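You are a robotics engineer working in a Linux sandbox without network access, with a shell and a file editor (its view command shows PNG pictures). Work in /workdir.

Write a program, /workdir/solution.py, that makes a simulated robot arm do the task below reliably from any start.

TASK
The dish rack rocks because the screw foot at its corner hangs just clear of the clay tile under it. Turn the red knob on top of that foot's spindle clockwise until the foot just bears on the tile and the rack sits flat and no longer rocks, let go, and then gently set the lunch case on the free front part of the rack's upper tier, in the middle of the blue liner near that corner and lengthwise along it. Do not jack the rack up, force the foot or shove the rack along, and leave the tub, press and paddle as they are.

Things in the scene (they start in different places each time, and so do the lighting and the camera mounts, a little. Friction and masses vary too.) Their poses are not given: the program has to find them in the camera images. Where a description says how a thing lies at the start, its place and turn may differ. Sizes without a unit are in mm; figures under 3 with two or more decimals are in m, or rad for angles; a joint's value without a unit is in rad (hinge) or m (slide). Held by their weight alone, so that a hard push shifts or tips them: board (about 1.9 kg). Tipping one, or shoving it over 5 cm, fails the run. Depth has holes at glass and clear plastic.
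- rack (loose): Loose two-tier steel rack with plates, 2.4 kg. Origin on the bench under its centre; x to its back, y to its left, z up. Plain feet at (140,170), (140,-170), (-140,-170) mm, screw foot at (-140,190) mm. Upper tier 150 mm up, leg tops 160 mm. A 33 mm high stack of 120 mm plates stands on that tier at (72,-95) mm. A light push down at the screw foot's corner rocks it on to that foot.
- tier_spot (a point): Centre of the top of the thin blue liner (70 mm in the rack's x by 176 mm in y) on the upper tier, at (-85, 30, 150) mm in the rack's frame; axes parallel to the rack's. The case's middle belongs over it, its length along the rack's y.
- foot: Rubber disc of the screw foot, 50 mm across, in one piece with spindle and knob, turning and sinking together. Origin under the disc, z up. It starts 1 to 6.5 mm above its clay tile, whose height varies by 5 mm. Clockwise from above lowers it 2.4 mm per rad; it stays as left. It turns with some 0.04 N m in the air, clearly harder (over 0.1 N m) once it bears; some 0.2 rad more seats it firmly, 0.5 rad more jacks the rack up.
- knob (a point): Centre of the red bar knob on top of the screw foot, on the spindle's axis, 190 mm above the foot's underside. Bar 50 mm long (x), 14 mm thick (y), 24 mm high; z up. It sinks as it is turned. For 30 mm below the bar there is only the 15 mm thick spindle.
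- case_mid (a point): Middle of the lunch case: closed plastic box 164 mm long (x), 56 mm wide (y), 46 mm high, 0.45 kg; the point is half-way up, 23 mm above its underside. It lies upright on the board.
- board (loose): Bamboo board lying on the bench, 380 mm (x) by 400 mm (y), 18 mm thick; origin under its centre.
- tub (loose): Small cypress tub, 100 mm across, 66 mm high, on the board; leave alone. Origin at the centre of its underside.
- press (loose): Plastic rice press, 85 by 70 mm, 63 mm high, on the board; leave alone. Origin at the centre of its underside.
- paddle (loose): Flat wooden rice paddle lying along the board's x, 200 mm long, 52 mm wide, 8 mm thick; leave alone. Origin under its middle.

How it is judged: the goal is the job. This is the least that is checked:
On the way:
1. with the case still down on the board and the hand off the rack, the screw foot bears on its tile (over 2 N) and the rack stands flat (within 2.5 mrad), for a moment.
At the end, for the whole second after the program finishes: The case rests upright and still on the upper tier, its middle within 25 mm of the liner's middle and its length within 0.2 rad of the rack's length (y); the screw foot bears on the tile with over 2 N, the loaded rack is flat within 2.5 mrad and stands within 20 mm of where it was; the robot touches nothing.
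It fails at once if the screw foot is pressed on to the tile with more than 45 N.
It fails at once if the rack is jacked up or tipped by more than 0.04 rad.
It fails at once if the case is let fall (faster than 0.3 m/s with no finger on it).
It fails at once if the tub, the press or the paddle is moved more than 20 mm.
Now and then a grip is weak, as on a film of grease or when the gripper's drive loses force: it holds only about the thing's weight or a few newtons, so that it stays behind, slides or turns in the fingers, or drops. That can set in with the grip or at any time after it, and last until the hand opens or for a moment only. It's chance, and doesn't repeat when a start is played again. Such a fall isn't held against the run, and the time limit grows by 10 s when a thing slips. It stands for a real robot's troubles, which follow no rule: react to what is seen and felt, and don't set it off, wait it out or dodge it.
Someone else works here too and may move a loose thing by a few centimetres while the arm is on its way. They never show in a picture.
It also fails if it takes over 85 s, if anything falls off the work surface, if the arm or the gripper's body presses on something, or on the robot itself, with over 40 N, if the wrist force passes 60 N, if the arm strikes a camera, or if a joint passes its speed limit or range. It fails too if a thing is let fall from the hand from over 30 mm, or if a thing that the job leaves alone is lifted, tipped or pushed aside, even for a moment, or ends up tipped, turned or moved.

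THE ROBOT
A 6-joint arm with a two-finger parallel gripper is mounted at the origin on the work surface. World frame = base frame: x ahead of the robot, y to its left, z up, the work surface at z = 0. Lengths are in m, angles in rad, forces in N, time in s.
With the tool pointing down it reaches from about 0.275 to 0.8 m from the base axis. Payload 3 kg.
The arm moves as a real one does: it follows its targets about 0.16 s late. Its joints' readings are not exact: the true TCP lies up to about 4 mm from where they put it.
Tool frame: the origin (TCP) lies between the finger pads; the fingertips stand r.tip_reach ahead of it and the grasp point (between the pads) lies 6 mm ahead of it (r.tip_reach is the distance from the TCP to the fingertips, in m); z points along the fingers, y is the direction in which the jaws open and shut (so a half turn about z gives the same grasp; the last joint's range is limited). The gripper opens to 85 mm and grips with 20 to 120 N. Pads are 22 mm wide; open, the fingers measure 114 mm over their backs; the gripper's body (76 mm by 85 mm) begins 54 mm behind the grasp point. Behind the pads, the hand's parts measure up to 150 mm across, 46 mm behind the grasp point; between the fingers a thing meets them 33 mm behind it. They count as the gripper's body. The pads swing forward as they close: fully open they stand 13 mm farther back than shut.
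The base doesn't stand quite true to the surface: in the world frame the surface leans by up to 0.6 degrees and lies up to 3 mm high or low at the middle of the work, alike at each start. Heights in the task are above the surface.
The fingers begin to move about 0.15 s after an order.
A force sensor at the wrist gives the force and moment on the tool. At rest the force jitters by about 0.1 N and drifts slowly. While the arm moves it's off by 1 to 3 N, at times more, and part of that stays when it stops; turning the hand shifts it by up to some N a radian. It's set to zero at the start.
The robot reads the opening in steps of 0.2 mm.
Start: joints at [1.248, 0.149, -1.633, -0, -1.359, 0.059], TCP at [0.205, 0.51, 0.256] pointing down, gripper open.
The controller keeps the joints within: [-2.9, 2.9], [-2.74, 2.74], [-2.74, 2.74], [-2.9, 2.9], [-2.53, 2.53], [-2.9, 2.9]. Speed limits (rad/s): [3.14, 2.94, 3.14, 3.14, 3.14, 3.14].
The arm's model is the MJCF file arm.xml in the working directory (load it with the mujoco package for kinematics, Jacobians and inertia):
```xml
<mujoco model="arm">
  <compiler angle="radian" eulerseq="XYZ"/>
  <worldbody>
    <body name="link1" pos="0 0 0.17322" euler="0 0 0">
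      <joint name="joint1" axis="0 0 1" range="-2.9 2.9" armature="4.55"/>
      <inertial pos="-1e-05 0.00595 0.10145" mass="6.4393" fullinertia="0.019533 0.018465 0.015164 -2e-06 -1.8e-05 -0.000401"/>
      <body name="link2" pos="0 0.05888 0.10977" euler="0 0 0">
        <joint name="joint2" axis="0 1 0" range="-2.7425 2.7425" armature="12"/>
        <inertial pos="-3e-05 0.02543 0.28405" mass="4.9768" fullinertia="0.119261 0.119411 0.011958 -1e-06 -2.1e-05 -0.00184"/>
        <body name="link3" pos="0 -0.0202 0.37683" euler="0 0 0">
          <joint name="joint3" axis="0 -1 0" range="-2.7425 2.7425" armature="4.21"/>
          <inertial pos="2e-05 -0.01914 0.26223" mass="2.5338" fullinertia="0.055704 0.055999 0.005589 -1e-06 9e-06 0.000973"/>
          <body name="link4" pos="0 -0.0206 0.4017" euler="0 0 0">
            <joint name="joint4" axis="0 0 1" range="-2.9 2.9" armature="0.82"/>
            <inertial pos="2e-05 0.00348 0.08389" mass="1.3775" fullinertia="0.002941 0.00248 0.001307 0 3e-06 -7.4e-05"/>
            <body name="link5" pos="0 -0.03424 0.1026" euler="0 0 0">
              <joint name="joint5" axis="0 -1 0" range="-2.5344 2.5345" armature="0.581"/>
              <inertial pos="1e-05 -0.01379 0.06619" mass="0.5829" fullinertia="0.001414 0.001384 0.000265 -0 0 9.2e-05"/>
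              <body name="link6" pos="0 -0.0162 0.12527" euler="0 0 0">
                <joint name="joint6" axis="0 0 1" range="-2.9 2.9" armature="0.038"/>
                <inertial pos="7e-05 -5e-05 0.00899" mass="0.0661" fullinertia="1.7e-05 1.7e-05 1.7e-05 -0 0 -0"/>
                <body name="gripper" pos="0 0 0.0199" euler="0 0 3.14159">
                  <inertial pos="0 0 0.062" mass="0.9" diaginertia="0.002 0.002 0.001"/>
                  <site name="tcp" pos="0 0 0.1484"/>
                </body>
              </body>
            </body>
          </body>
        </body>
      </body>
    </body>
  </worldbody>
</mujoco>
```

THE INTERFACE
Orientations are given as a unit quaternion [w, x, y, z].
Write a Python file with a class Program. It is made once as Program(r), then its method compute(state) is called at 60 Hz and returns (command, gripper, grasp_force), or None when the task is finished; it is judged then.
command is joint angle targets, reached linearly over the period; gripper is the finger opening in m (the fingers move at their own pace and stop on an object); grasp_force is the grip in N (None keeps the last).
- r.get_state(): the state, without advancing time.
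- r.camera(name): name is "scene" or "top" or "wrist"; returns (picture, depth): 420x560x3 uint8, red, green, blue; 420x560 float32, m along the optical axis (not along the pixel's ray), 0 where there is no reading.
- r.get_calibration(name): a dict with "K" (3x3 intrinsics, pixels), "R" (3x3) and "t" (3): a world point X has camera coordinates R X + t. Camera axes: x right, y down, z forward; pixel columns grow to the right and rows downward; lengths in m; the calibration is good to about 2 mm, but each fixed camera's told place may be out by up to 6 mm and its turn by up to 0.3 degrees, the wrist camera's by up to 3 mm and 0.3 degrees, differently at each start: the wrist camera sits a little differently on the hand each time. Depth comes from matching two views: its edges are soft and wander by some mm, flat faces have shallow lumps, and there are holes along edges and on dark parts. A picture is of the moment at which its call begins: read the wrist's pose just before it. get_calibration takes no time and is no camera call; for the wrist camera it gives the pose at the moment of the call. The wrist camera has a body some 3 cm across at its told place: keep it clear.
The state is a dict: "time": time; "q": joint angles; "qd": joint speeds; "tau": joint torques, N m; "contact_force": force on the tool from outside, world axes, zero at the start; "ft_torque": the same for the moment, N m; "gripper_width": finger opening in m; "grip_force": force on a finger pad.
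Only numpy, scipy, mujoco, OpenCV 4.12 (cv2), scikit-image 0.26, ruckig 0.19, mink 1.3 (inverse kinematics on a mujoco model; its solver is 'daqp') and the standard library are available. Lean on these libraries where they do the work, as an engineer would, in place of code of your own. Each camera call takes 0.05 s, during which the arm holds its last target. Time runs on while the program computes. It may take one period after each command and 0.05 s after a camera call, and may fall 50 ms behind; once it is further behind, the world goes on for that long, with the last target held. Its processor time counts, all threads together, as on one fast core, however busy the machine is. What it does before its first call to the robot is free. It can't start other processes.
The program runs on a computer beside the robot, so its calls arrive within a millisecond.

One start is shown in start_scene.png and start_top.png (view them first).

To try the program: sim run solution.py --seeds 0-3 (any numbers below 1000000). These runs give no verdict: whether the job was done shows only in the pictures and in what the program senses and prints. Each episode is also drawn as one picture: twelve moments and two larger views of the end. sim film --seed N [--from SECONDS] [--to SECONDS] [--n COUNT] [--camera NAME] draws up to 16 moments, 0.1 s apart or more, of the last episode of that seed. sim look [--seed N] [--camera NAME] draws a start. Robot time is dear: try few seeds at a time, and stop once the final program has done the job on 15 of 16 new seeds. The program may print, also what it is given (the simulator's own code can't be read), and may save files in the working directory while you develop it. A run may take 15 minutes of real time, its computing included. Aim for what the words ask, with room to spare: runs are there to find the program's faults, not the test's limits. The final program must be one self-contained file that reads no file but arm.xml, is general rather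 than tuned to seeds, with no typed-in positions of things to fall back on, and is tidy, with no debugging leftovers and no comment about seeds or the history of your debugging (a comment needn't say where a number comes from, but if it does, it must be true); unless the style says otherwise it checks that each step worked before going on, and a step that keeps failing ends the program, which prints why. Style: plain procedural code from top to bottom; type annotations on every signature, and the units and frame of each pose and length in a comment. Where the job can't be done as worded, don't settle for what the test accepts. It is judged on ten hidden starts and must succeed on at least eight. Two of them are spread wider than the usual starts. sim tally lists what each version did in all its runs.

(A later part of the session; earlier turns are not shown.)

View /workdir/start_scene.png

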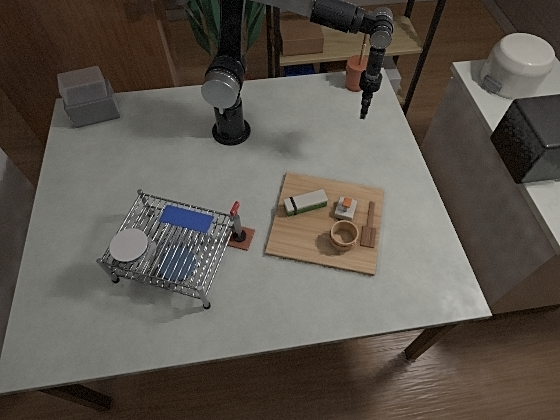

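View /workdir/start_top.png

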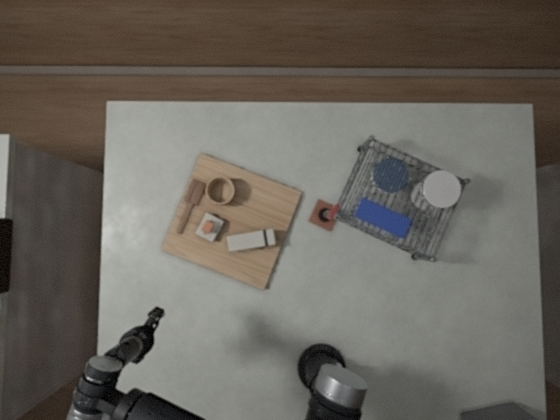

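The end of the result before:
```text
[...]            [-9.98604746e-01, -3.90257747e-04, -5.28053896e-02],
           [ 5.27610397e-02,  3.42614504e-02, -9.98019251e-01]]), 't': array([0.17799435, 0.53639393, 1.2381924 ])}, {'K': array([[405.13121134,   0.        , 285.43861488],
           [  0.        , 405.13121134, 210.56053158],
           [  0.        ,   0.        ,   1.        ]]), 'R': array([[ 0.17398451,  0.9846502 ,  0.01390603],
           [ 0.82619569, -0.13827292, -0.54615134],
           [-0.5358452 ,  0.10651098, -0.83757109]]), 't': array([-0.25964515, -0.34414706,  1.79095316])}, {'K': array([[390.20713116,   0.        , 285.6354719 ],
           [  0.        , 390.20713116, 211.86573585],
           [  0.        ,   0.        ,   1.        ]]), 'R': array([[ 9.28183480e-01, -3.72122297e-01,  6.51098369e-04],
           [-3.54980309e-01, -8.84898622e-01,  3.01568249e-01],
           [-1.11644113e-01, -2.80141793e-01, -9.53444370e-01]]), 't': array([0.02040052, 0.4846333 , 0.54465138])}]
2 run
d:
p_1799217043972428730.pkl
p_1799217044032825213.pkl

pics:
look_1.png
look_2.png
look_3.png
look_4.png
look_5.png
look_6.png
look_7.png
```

```bash
cd /workdir; cat > an.py <<'E'
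import numpy as np,pickle,glob,cv2,mujoco
def cloud(c,d):
    K=c['K'];v,u=np.mgrid[:420,:560]
    P=np.stack([(u-K[0,2])/K[0,0]*d,(v-K[1,2])/K[1,1]*d,d],-1)
    return (P-c['t'])@c['R']
def hm(c,d,lo=-.02,hi=.22):
    z=cloud(c,d)[...,2]
    o=cv2.applyColorMap((np.clip((z-lo)/(hi-lo),0,1)*255).astype('uint8'),cv2.COLORMAP_TURBO);o[d==0]=0
    return o
if __name__=='__main__':
  D=pickle.load(open(sorted(glob.glob('d/p_*'))[0],'rb'))
  rows=[]
  for n,sl in (('top',np.s_[90:300,170:450]),('scene',np.s_[130:340,80:400])):
    c,im,d=D[n]
    rows.append(np.hstack([cv2.resize(x[sl],(900,640),interpolation=cv2.INTER_NEAREST) for x in (im[...,::-1],hm(c,d))]))
    print(-c['R'].T@c['t'])
  cv2.imwrite('m.png',np.vstack(rows))
  m=mujoco.MjModel.from_xml_path('arm.xml');dd=mujoco.MjData(m);dd.qpos[:]=D['st']['q'];mujoco.mj_forward(m,dd)
  R=dd.site_xmat[0].reshape(3,3);p=dd.site_xpos[0];c=D['wrist'][0]
  print(p,R,R.T@(-c['R'].T@c['t']-p),R.T@c['R'].T,sep='\n')
E
python an.py
```

View /workdir/m.png

```text
[0.47210038 0.16433963 1.26898912]
[1.30084234 0.01180752 1.32153511]
[0.20481426 0.51020374 0.25575144]
[[ 3.72597768e-01  9.27992854e-01 -4.08853043e-04]
 [ 9.27992341e-01 -3.72597992e-01 -9.75728397e-04]
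 [-1.05780680e-03 -1.58582695e-05 -9.99999440e-01]]
[ 0.07640536 -0.02093311 -0.11746163]
[[ 5.11761969e-04 -9.53763015e-01 -3.00559226e-01]
 [ 9.99999646e-01  2.87476754e-04  7.90450175e-04]
 [-6.67498352e-04 -3.00559524e-01  9.53762825e-01]]
```

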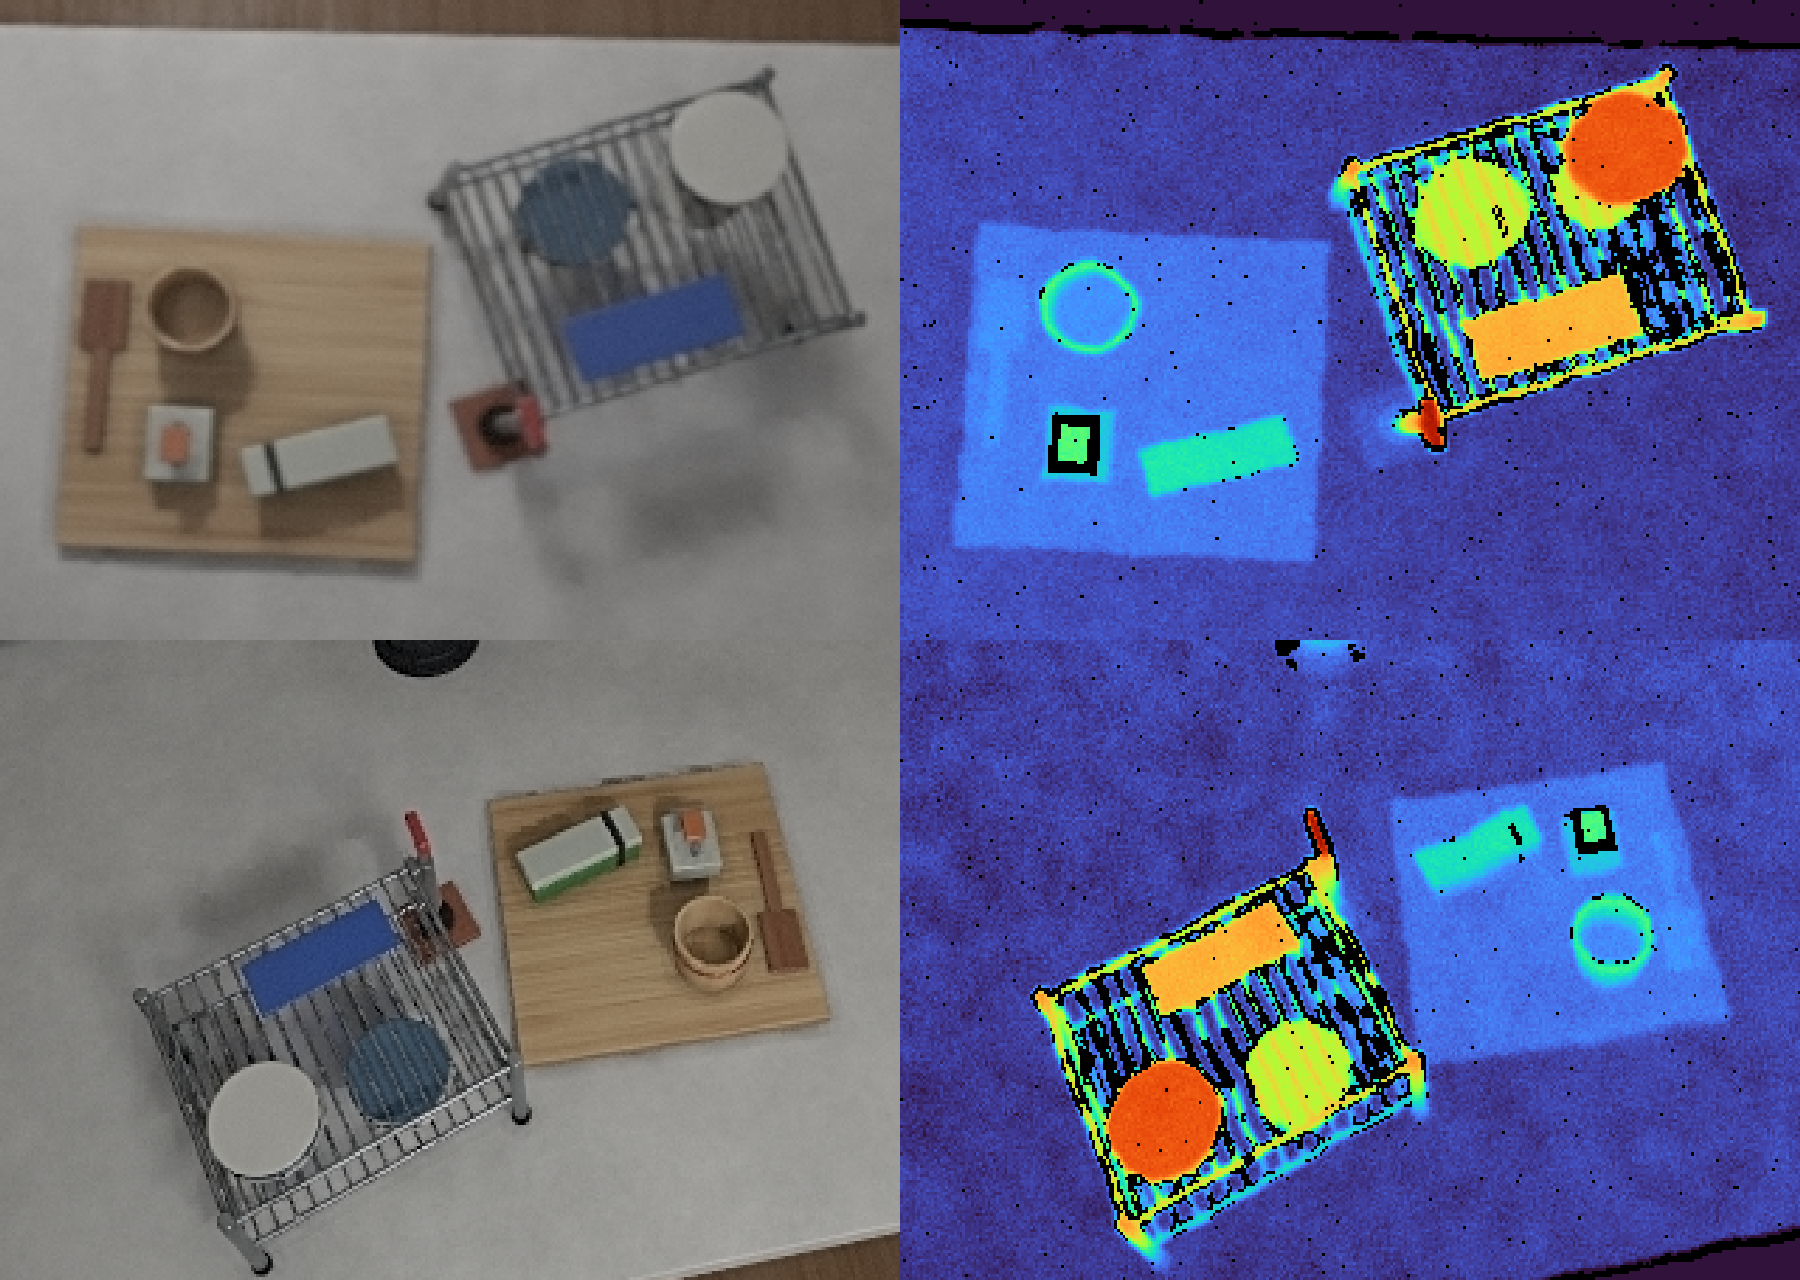

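```bash
cd /workdir; cat > base.py <<'E'
from dataclasses import dataclass, field
from typing import Any, Callable, Generator, Optional
import cv2, mink, mujoco, numpy as np, ruckig
from scipy.spatial.transform import Rotation
DT=1/60
class Arm:
    def __init__(s,r):
        s.r=r; s.model=mujoco.MjModel.from_xml_path('arm.xml'); s.cfg=mink.Configuration(s.model); s.data=mujoco.MjData(s.model)
        s.task=mink.FrameTask('tcp','site',1.0,0.5); s.opening=0.085; s.force=20.
        s.state=r.get_state(); s.cfg.update(s.state['q']); s.pose=fk(s,s.state['q'])
def fk(a,q):
    a.data.qpos[:]=q; mujoco.mj_kinematics(a.model,a.data)
    R=a.data.site_xmat[0].reshape(3,3); y=np.arctan2(R[1,0],R[0,0]); n=q[0]-q[5]
    return np.r_[a.data.site_xpos[0], n+(y-n+np.pi)%(2*np.pi)-np.pi]
def step(a,pose):
    a.pose=np.array(pose)
    rot=mink.SO3.from_rpy_radians(np.pi,0,pose[3])
    a.task.set_target(mink.SE3.from_rotation_and_translation(rot,a.pose[:3]))
    for _ in range(2):
        a.cfg.integrate_inplace(mink.solve_ik(a.cfg,[a.task],DT,'daqp',1e-8),DT)
    yield a.cfg.q,a.opening,a.force
def hold(a,t):
    for _ in range(round(t/DT)): yield from step(a,a.pose)
def move(a,goal,v=.4,w=1.8,acc=1.):
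    otg=ruckig.Ruckig(4,DT); i=ruckig.InputParameter(4); o=ruckig.OutputParameter(4)
    i.current_position=list(a.pose); i.target_position=list(goal); i.max_velocity=[v]*3+[w]; i.max_acceleration=[acc]*3+[5]; i.max_jerk=[6]*3+[30]
    i.synchronization=ruckig.Synchronization.Phase
    while True:
        res=otg.update(i,o); o.pass_to_input(i)
        yield from step(a,o.new_position)
        if res!=ruckig.Result.Working: return
def look(a,n):
    c=a.r.get_calibration(n); im,d=a.r.camera(n)
    K=c['K'];v,u=np.mgrid[:420,:560]
    P=np.stack([(u-K[0,2])/K[0,0]*d,(v-K[1,2])/K[1,1]*d,d],-1)
    P=(P-c['t'])@c['R']; P[d==0]=np.nan
    return cv2.cvtColor(im,cv2.COLOR_RGB2HSV),P
import pickle,time
class Rec:
    def __init__(s,r): s.r=r; s.ims=[]; s.tip_reach=r.tip_reach
    def get_state(s): return s.r.get_state()
    def get_calibration(s,n): return s.r.get_calibration(n)
    def camera(s,n):
        c=s.r.get_calibration(n); st=s.r.get_state(); o=s.r.camera(n); s.ims.append((n,st,c)+tuple(o)); return o
class Program:
    def __init__(s,r):
        s.r=Rec(r); s.a=Arm(s.r); s.g=run(s.a); s.log=[]
    def compute(s,st):
        s.a.state=st
        o=next(s.g,None)
        s.log.append(np.r_[st['time'],s.a.pose,fk(s.a,st['q']),st['contact_force'],st['ft_torque'],st['gripper_width'],st['grip_force'],st['q']])
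        if o is None: pickle.dump((np.array(s.log),s.r.ims),open('d/e_%d.pkl'%time.time_ns(),'wb'))
        return o
def knob(a,n):
    h,P=look(a,n)
    m=((h[...,0]<6)|(h[...,0]>170))&(h[...,1]>120)&(P[...,2]>.17)&(P[...,2]<.25)&(P[...,0]>.2)&(P[...,0]<.8)&(abs(P[...,1])<.4)
    p=P[m]; top=np.percentile(p[:,2],70); p=p[p[:,2]>top-.005]
    (x,y),(w,l),an=cv2.minAreaRect((p[:,:2]*1000).astype('f4'))
    an=np.radians(an)+(np.pi/2 if l>w else 0)
    print(n,x,y,np.median(p[:,2]),w,l,an,len(p))
    return np.array([x/1e3,y/1e3,np.median(p[:,2]),an])
E
cat base.py > e1.py; cat >> e1.py <<'E'
def run(a):
    k=knob(a,'top'); look(a,'scene')
    az=np.arctan2(k[1],k[0])
    yaw=k[3]+np.pi*np.floor((az+2.75-k[3])/np.pi)
    print(yaw)
    yield from move(a,[*a.pose[:2],.33,a.pose[3]])
    yield from move(a,[k[0],k[1],.33,yaw-np.pi if yaw-np.pi>az-2.75 else yaw])
    yield from hold(a,.5)
    k=knob(a,'wrist')
    yaw=k[3]+np.pi*np.round((yaw-k[3])/np.pi)
    other=max(yaw-np.pi,az-2.75)
    z=k[2]+.045
    yield from move(a,[k[0],k[1],z,other]); yield from hold(a,.6)
    k1=knob(a,'wrist')
    yield from move(a,[k[0],k[1],z,yaw]); yield from hold(a,.6)
    k2=knob(a,'wrist')
    yield from move(a,[k[0],k[1],z,other],w=.5); yield from hold(a,1)
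    k1=knob(a,'wrist')
    yield from move(a,[k[0],k[1],z,yaw]); yield from hold(a,.6)
    k2=knob(a,'wrist')
    k=(k1+k2)/2; yaw=k2[3]+np.pi*np.round((yaw-k2[3])/np.pi)
    a.opening=.03
    yield from move(a,[k[0],k[1],z,yaw]); yield from hold(a,.8)
    knob(a,'wrist')
    yield from move(a,[k[0],k[1],k[2]-.018+.025,yaw],v=.05); yield from hold(a,.6)
    knob(a,'wrist')
    for w in np.linspace(.03,.008,90):
        a.opening=w; yield from step(a,a.pose)
    yield from hold(a,.8)
    knob(a,'wrist')
    T=[]; t0=None
    for i in range(700):
        T.append(a.state['ft_torque'][2])
        if i>10 and t0 is None and np.mean(T[-6:])>.11: t0=i; print('bear',i*.3/60)
        if t0 and i>t0+70: break
        if a.cfg.q[5]>2.85: break
        yield from step(a,a.pose+np.array([0,0,-.0024,-1])*.3/60)
    yield from hold(a,.8)
    knob(a,'wrist')
    a.opening=.03
    yield from hold(a,1)
    knob(a,'wrist')
    yield from move(a,a.pose+[0,0,.06,0]); yield from hold(a,.3)
    yield from move(a,[.45,.3,.25,.5]); yield from hold(a,.5);look(a,'wrist')
E
sim run e1.py --seeds 1; python -c "import matplotlib"
```

```text
seed 1: stopped at 21.60 s: the force at the wrist passed 60 N (21.6 s)
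  peaks (forces smoothed over 0.04 s; joint_speed as a share of its limit): {'wrist_N': 61.13, 'joint_speed': 0.56}
  printed:
    top 488.56146240234375 -36.09587097167969 0.20331203315941387 32.101558685302734 5.669175148010254 0.3425189682016105 15
    0.3425189682016105
    wrist 492.04052734375 -48.08751678466797 0.20866340052964444 42.956241607666016 11.176716804504395 0.2308969986162515 530
    wrist 492.8561096191406 -47.6710090637207 0.20836002269856965 45.70854568481445 12.158888816833496 0.26062298632187736 838
    wrist 484.9092712402344 -36.79129409790039 0.20850768585281237 44.96668243408203 48.683719635009766 2.2626399713638152 2218
    wrist 493.62347412109375 -47.279258728027344 0.20828909159039044 48.02934265136719 12.188233375549316 0.25760033177415104 872
    wrist 493.6791076660156 -34.952789306640625 0.20848673969211245 50.74174880981445 44.433677673339844 1.301628771207825 2209
    wrist 493.6057434082031 -45.71437454223633 0.20834185900143953 40.85771942138672 14.405377388000488 0.22038325475153897 2288
seed 1 drawn, picture: /workdir/pics/film_3_1.png
1 run
Traceback (most recent call last):
  File "<string>", line 1, in <module>
    import matplotlib
ModuleNotFoundError: No module named 'matplotlib'
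```

View /workdir/pics/film_3_1.png

```bash
cd /workdir; sim film --seed 1 --camera wrist --from 5 --to 21.6 --n 12; ls d
```

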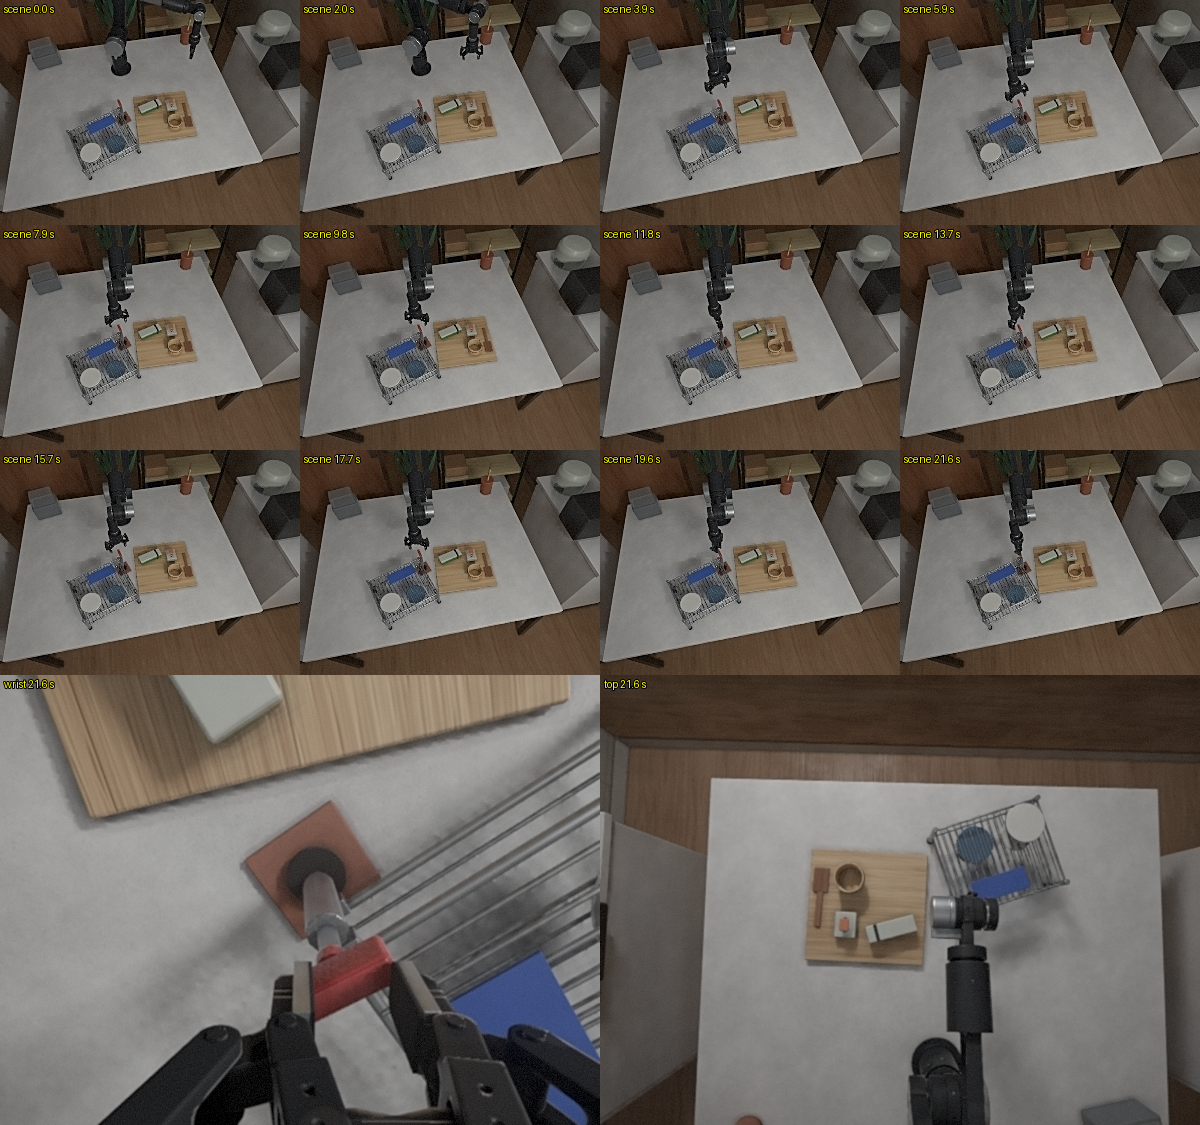

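```text
picture: /workdir/pics/part_0_1.png
p_1799217043972428730.pkl
p_1799217044032825213.pkl
```

```bash
cd /workdir; cat base.py > e1.py; cat >> e1.py <<'E'
def run(a):
    k=knob(a,'top'); look(a,'scene')
    az=np.arctan2(k[1],k[0])
    yaw=k[3]+np.pi*np.floor((az+2.75-k[3])/np.pi)
    yield from move(a,[*a.pose[:2],.33,a.pose[3]])
    yield from move(a,[k[0],k[1],.33,yaw-np.pi if yaw-np.pi>az-2.75 else yaw])
    yield from hold(a,.5)
    k=knob(a,'wrist')
    yaw=k[3]+np.pi*np.round((yaw-k[3])/np.pi)
    other=max(yaw-np.pi,az-2.75)
    z=k[2]+.05
    for op in (.085,.035):
      a.opening=op
      yield from move(a,[k[0],k[1],z,other]); yield from hold(a,.6)
      look(a,'wrist');look(a,'wrist')
      yield from move(a,[k[0],k[1],z,yaw]); yield from hold(a,.6)
      look(a,'wrist');look(a,'wrist')
    yield from move(a,[k[0],k[1],z-.0075,other],w=.5); yield from hold(a,1)
    yield from move(a,[k[0],k[1],z+.02,other],v=.01); yield from hold(a,1)
    yield from move(a,[k[0],k[1],z,other],v=.01); yield from hold(a,1)
    a.opening=.085
    yield from move(a,[.5,-.2,.33,0]); yield from hold(a,.5);look(a,'wrist')
    yield from move(a,[.45,.2,.25,1.5]); yield from hold(a,.5);look(a,'wrist')
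    yield from move(a,[.45,.2,.14,1.8]); yield from hold(a,.5);look(a,'wrist')
E
sim run e1.py --seeds 1
cat > pl.py <<'E'
import numpy as np,cv2,pickle,glob
from an import *
def plot(t,series,fn='m.png',W=1700,H=190):
    rows=[]
    for name,Y in series:
        Y=np.atleast_2d(Y.T).T.reshape(len(t),-1); im=np.full((H,W,3),255,'uint8'); lo,hi=Y.min(),Y.max()+1e-9
        X=lambda x:(70+(x-t[0])/(t[-1]-t[0])*(W-80)); YY=lambda y:(H-15-(y-lo)/(hi-lo)*(H-30))
        for x in range(int(t[0])+1,int(t[-1])+1):
            cv2.line(im,(int(X(x)),0),(int(X(x)),H),(230,230,230)); cv2.putText(im,str(x),(int(X(x)),H-2),0,.35,(0,0,0))
        for y in np.linspace(lo,hi,5):
            cv2.line(im,(70,int(YY(y))),(W,int(YY(y))),(230,230,230)); cv2.putText(im,'%.3f'%y,(0,int(YY(y))+4),0,.4,(0,0,0))
        if lo<0<hi: cv2.line(im,(70,int(YY(0))),(W,int(YY(0))),(150,150,150))
        for j in range(Y.shape[1]):
            cv2.polylines(im,[np.c_[X(t),YY(Y[:,j])].astype('i4')],False,[(0,0,220),(0,160,0),(220,0,0),(0,0,0)][j%4])
        cv2.putText(im,name,(80,14),0,.5,(0,0,0)); rows.append(im)
    cv2.imwrite(fn,np.vstack(rows))
def load(i=-1): return pickle.load(open(sorted(glob.glob('d/e_*'))[i],'rb'))
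def show(L,t0=0,t1=999,fn='m.png'):
    L=L[(L[:,0]>t0)&(L[:,0]<t1)]
    plot(L[:,0],[('xyz mm',(L[:,5:8]-L[len(L)//2,5:8])*1e3),('yaw',L[:,[4,8]]),('err mm',np.clip((L[:,5:8]-L[:,1:4])*1e3,-2,2)),('F',L[:,9:12]),('Mxy',L[:,12:14]),('Mz',L[:,14]),('w',L[:,15]*1e3),('grip',L[:,16])],fn)
E
python -c "
from pl import *
L,I=load();show(L)
r=[np.vstack([I[i][3][...,::-1],hm(I[i][2],I[i][4])]) for i in (2,3,5,7,9,11,12,13)]
cv2.imwrite('m2.png',np.vstack([np.hstack(r[:4]),np.hstack(r[4:])]))"
```

View /workdir/m.png

View /workdir/m2.png

```text
seed 1: ran (36.18 s)
  peaks (forces smoothed over 0.04 s; joint_speed as a share of its limit): {'wrist_N': 1.27, 'joint_speed': 0.62}
  printed:
    top 488.56146240234375 -36.09587097167969 0.20331203315941387 32.101558685302734 5.669175148010254 0.3425189682016105 15
    wrist 492.04052734375 -48.08751678466797 0.20866340052964444 42.956241607666016 11.176716804504395 0.2308969986162515 530
seed 1 drawn, picture: /workdir/pics/film_4_1.png
1 run
```

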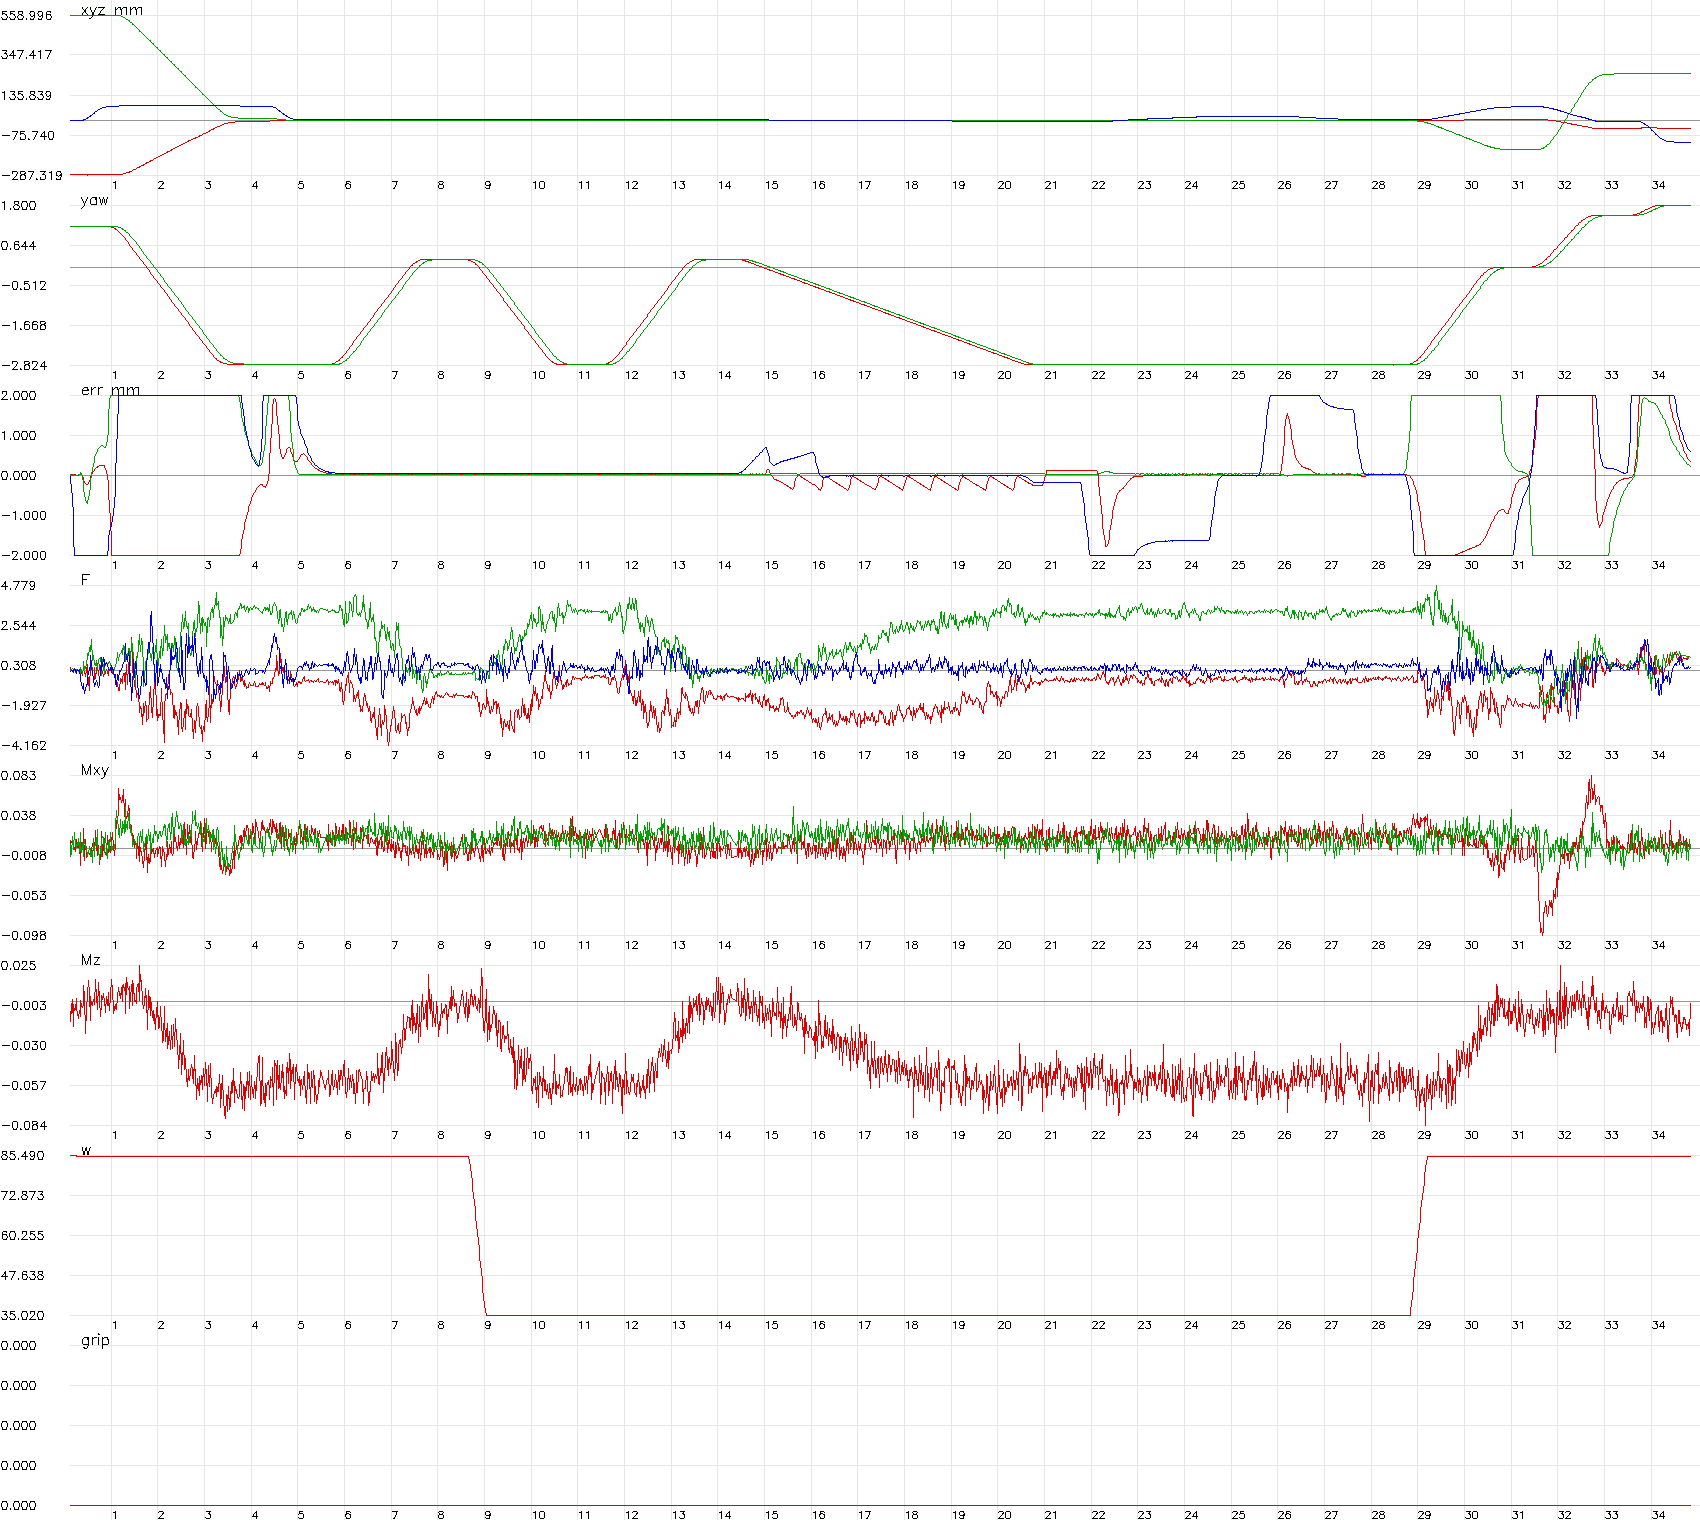

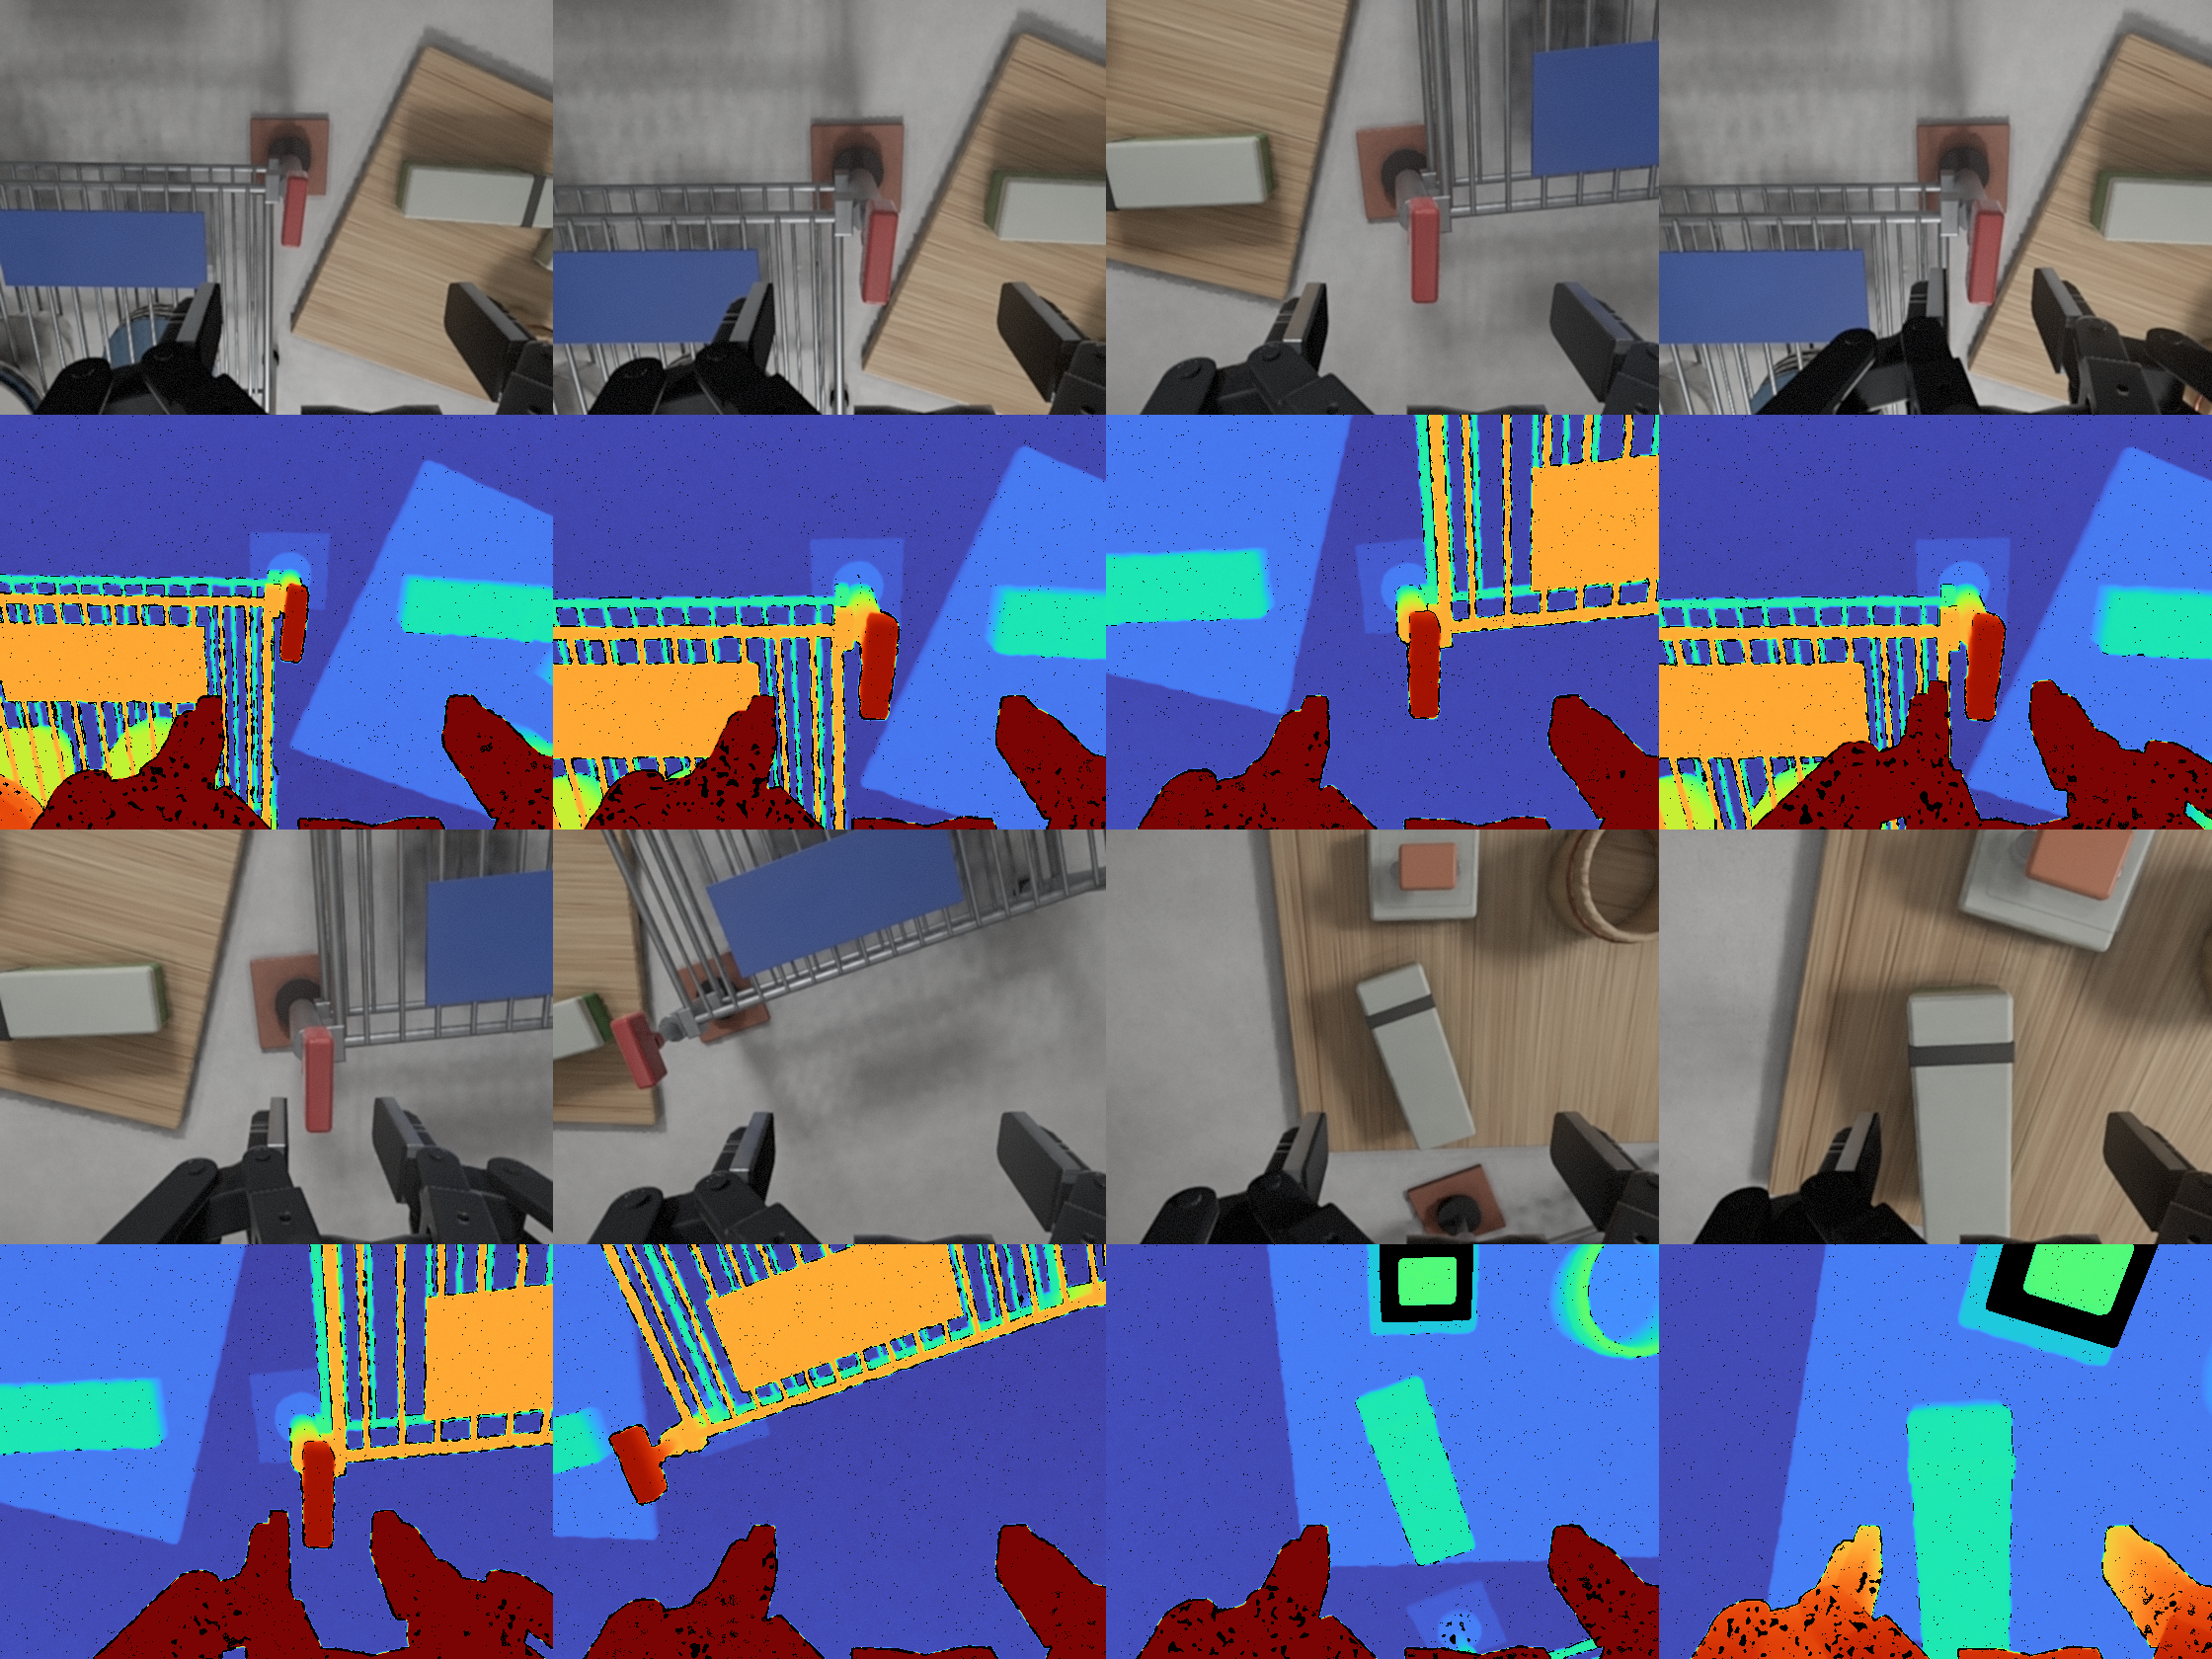

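```bash
cd /workdir; cat > t.py <<'E'
from pl import *
L,I=load()
for n,st,c,im,d in I:
    P=cloud(c,d);h=cv2.cvtColor(im,cv2.COLOR_RGB2HSV);z=P[...,2]
    f=im.astype('f4')+1
    red=(f[...,0]>1.4*f[...,1])&(f[...,0]>1.4*f[...,2])&(f[...,0]>40)
    m=red&(z>.17)&(z<.23)&(d>0)&(abs(P[...,0]-.49)<.1)&(abs(P[...,1])<.1)
    if m.sum()>10:
        top=np.percentile(z[m],70); print(n,m.sum(),np.percentile(im[m],[10,50,90],axis=0).tolist(),top)
        m2=(m&(z>top-.004)).astype('u1'); m2=cv2.morphologyEx(m2,cv2.MORPH_CLOSE,np.ones((3,3)))
        N,lab,s,_=cv2.connectedComponentsWithStats(m2); mm=lab==1+np.argmax(s[1:,4])
        eye=-c['R'].T@c['t']; ray=cloud(c,np.ones_like(d))[mm]-eye; p=eye+ray*((top-eye[2])/ray[:,2:])
        print('   ',np.round(np.hstack(cv2.minAreaRect((p[:,:2]*1e3).astype('f4'))),2),p.mean(0)*1e3)
    b=(f[...,2]>1.3*f[...,1])&(f[...,2]>1.5*f[...,0])&(abs(z-.155)<.02)
    if b.sum()>50: print('   blue',b.sum(),np.median(im[b],0),np.median(z[b]))
    t=(abs(z)<.012)&(d>0)&(abs(P[...,0]-.5)<.3)&(abs(P[...,1])<.5)
    A=np.c_[P[t][:,:2]-[.5,0],np.ones(t.sum())];zz=z[t];k=np.ones(len(zz),bool)
    for _ in range(4): co=np.linalg.lstsq(A[k],zz[k])[0]; k=abs(A@co-zz)<.003
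    print('   plane',co*1e3)
E
python t.py
```

```text
top 71 [[97.0, 56.0, 55.0], [107.0, 60.0, 59.0], [112.0, 68.0, 67.0]] 0.2019050118039965
    [487.44 -35.12  40.89  11.07   7.41] [487.96377321 -35.45632838 201.9050118 ]
   blue 976 [ 54.  70. 117.] 0.14358539429812894
   plane [-3.71484147  7.82176455 -3.58060628]
scene 38 [[81.7, 35.5, 34.2], [102.0, 48.0, 46.0], [109.9, 62.20000000000006, 60.500000000000064]] 0.20270712606075442
    [501.89 -44.45  40.22   6.    15.25] [504.2523142  -42.94670597 202.70712606]
   blue 848 [ 46.  68. 120.] 0.14401727127693892
   plane [-0.69479891  5.55557517 -3.50206503]
wrist 1375 [[103.0, 59.0, 59.0], [135.0, 71.0, 71.0], [140.0, 77.0, 76.0]] 0.20892573373982531
    [492.73 -47.99  47.05  12.61  13.86] [492.15771543 -48.16167607 208.92573374]
   blue 15685 [ 62.  80. 131.] 0.14759976734442454
   plane [-4.50910396 -1.15608372 -2.40794006]
wrist 2553 [[106.0, 57.0, 56.0], [140.0, 76.0, 75.0], [146.0, 83.0, 82.0]] 0.20876692649189985
    [492.54 -48.1   48.31  12.91  14.58] [491.537527   -48.45572053 208.76692649]
   blue 17405 [ 65.  83. 136.] 0.1475527615584479
   plane [-4.37261759 -0.79650505 -2.44014527]
wrist 2556 [[106.0, 57.0, 57.0], [140.0, 75.0, 75.0], [145.0, 83.0, 82.0]] 0.20874358377298322
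    [492.61 -48.07  48.15  12.95  15.01] [491.64628653 -48.45637428 208.74358377]
   blue 17380 [ 65.  83. 136.] 0.14757279336987833
   plane [-4.34601573 -0.79311381 -2.45054949]
wrist 2824 [[112.0, 58.0, 57.0], [131.0, 66.0, 66.0], [146.0, 85.0, 84.0]] 0.20871294872547458
    [491.8  -44.54  49.16  12.52  15.24] [492.50127647 -44.29685767 208.71294873]
   blue 15759 [ 57.  74. 123.] 0.1473139647145357
   plane [-6.90459656 -0.34153533 -2.48571622]
wrist 2820 [[112.0, 58.0, 57.0], [131.0, 66.0, 66.0], [145.0999999999999, 85.0, 84.0]] 0.20868842008906288
    [491.78 -44.54  49.04  12.72  14.28] [492.52326908 -44.29512759 208.68842009]
   blue 15780 [ 57.  74. 123.] 0.147316343469053
   plane [-6.88925958 -0.35859888 -2.49346687]
wrist 2566 [[112.0, 60.0, 60.0], [147.0, 79.0, 79.0], [152.5, 87.0, 86.0]] 0.20875701433466204
    [492.64 -48.09  48.32  12.92  14.08] [491.67580503 -48.40168965 208.75701433]
   blue 18867 [ 70.  90. 145.] 0.1475535153396349
   plane [-4.5181053  -0.84580444 -2.44968848]
wrist 2558 [[112.0, 60.0, 60.0], [147.0, 79.0, 79.0], [152.0, 87.0, 86.0]] 0.20874968878201436
    [492.64 -48.09  48.27  12.92  14.2 ] [491.60997516 -48.42101832 208.74968878]
   blue 18907 [ 70.  90. 145.] 0.14755664284578712
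   plane [-4.47473733 -0.84999288 -2.46022967]
wrist 2837 [[114.60000000000002, 59.0, 58.0], [134.0, 67.0, 67.0], [151.0, 88.0, 88.0]] 0.208673217560347
    [491.78 -44.52  49.04  12.67  14.28] [492.50404362 -44.27322579 208.67321756]
   blue 15804 [ 60.  77. 128.] 0.14732896448437607
   plane [-6.93634336 -0.33382107 -2.49192114]
wrist 2839 [[114.0, 59.0, 59.0], [134.0, 67.0, 67.0], [151.0, 89.0, 88.0]] 0.20868451968915444
    [491.99 -44.42  49.49  12.6   14.28] [492.55333351 -44.20057493 208.68451969]
   blue 15828 [ 59.  77. 128.] 0.1473218678603815
   plane [-6.8583452  -0.3548014  -2.48059553]
wrist 2537 [[78.0, 41.0, 41.0], [109.0, 54.0, 54.0], [141.0, 72.0, 71.0]] 0.20756896019949223
    [491.06 -47.22  47.99  15.61  15.53] [491.74342442 -46.96483596 207.5689602 ]
   blue 23094 [ 62.  79. 129.] 0.14647186641925833
   plane [-7.70369508  0.28269177 -2.96017605]
   plane [-4.35854685 -1.50602114 -1.25468602]
   plane [-3.1938321  -1.55066061 -1.05036596]
```

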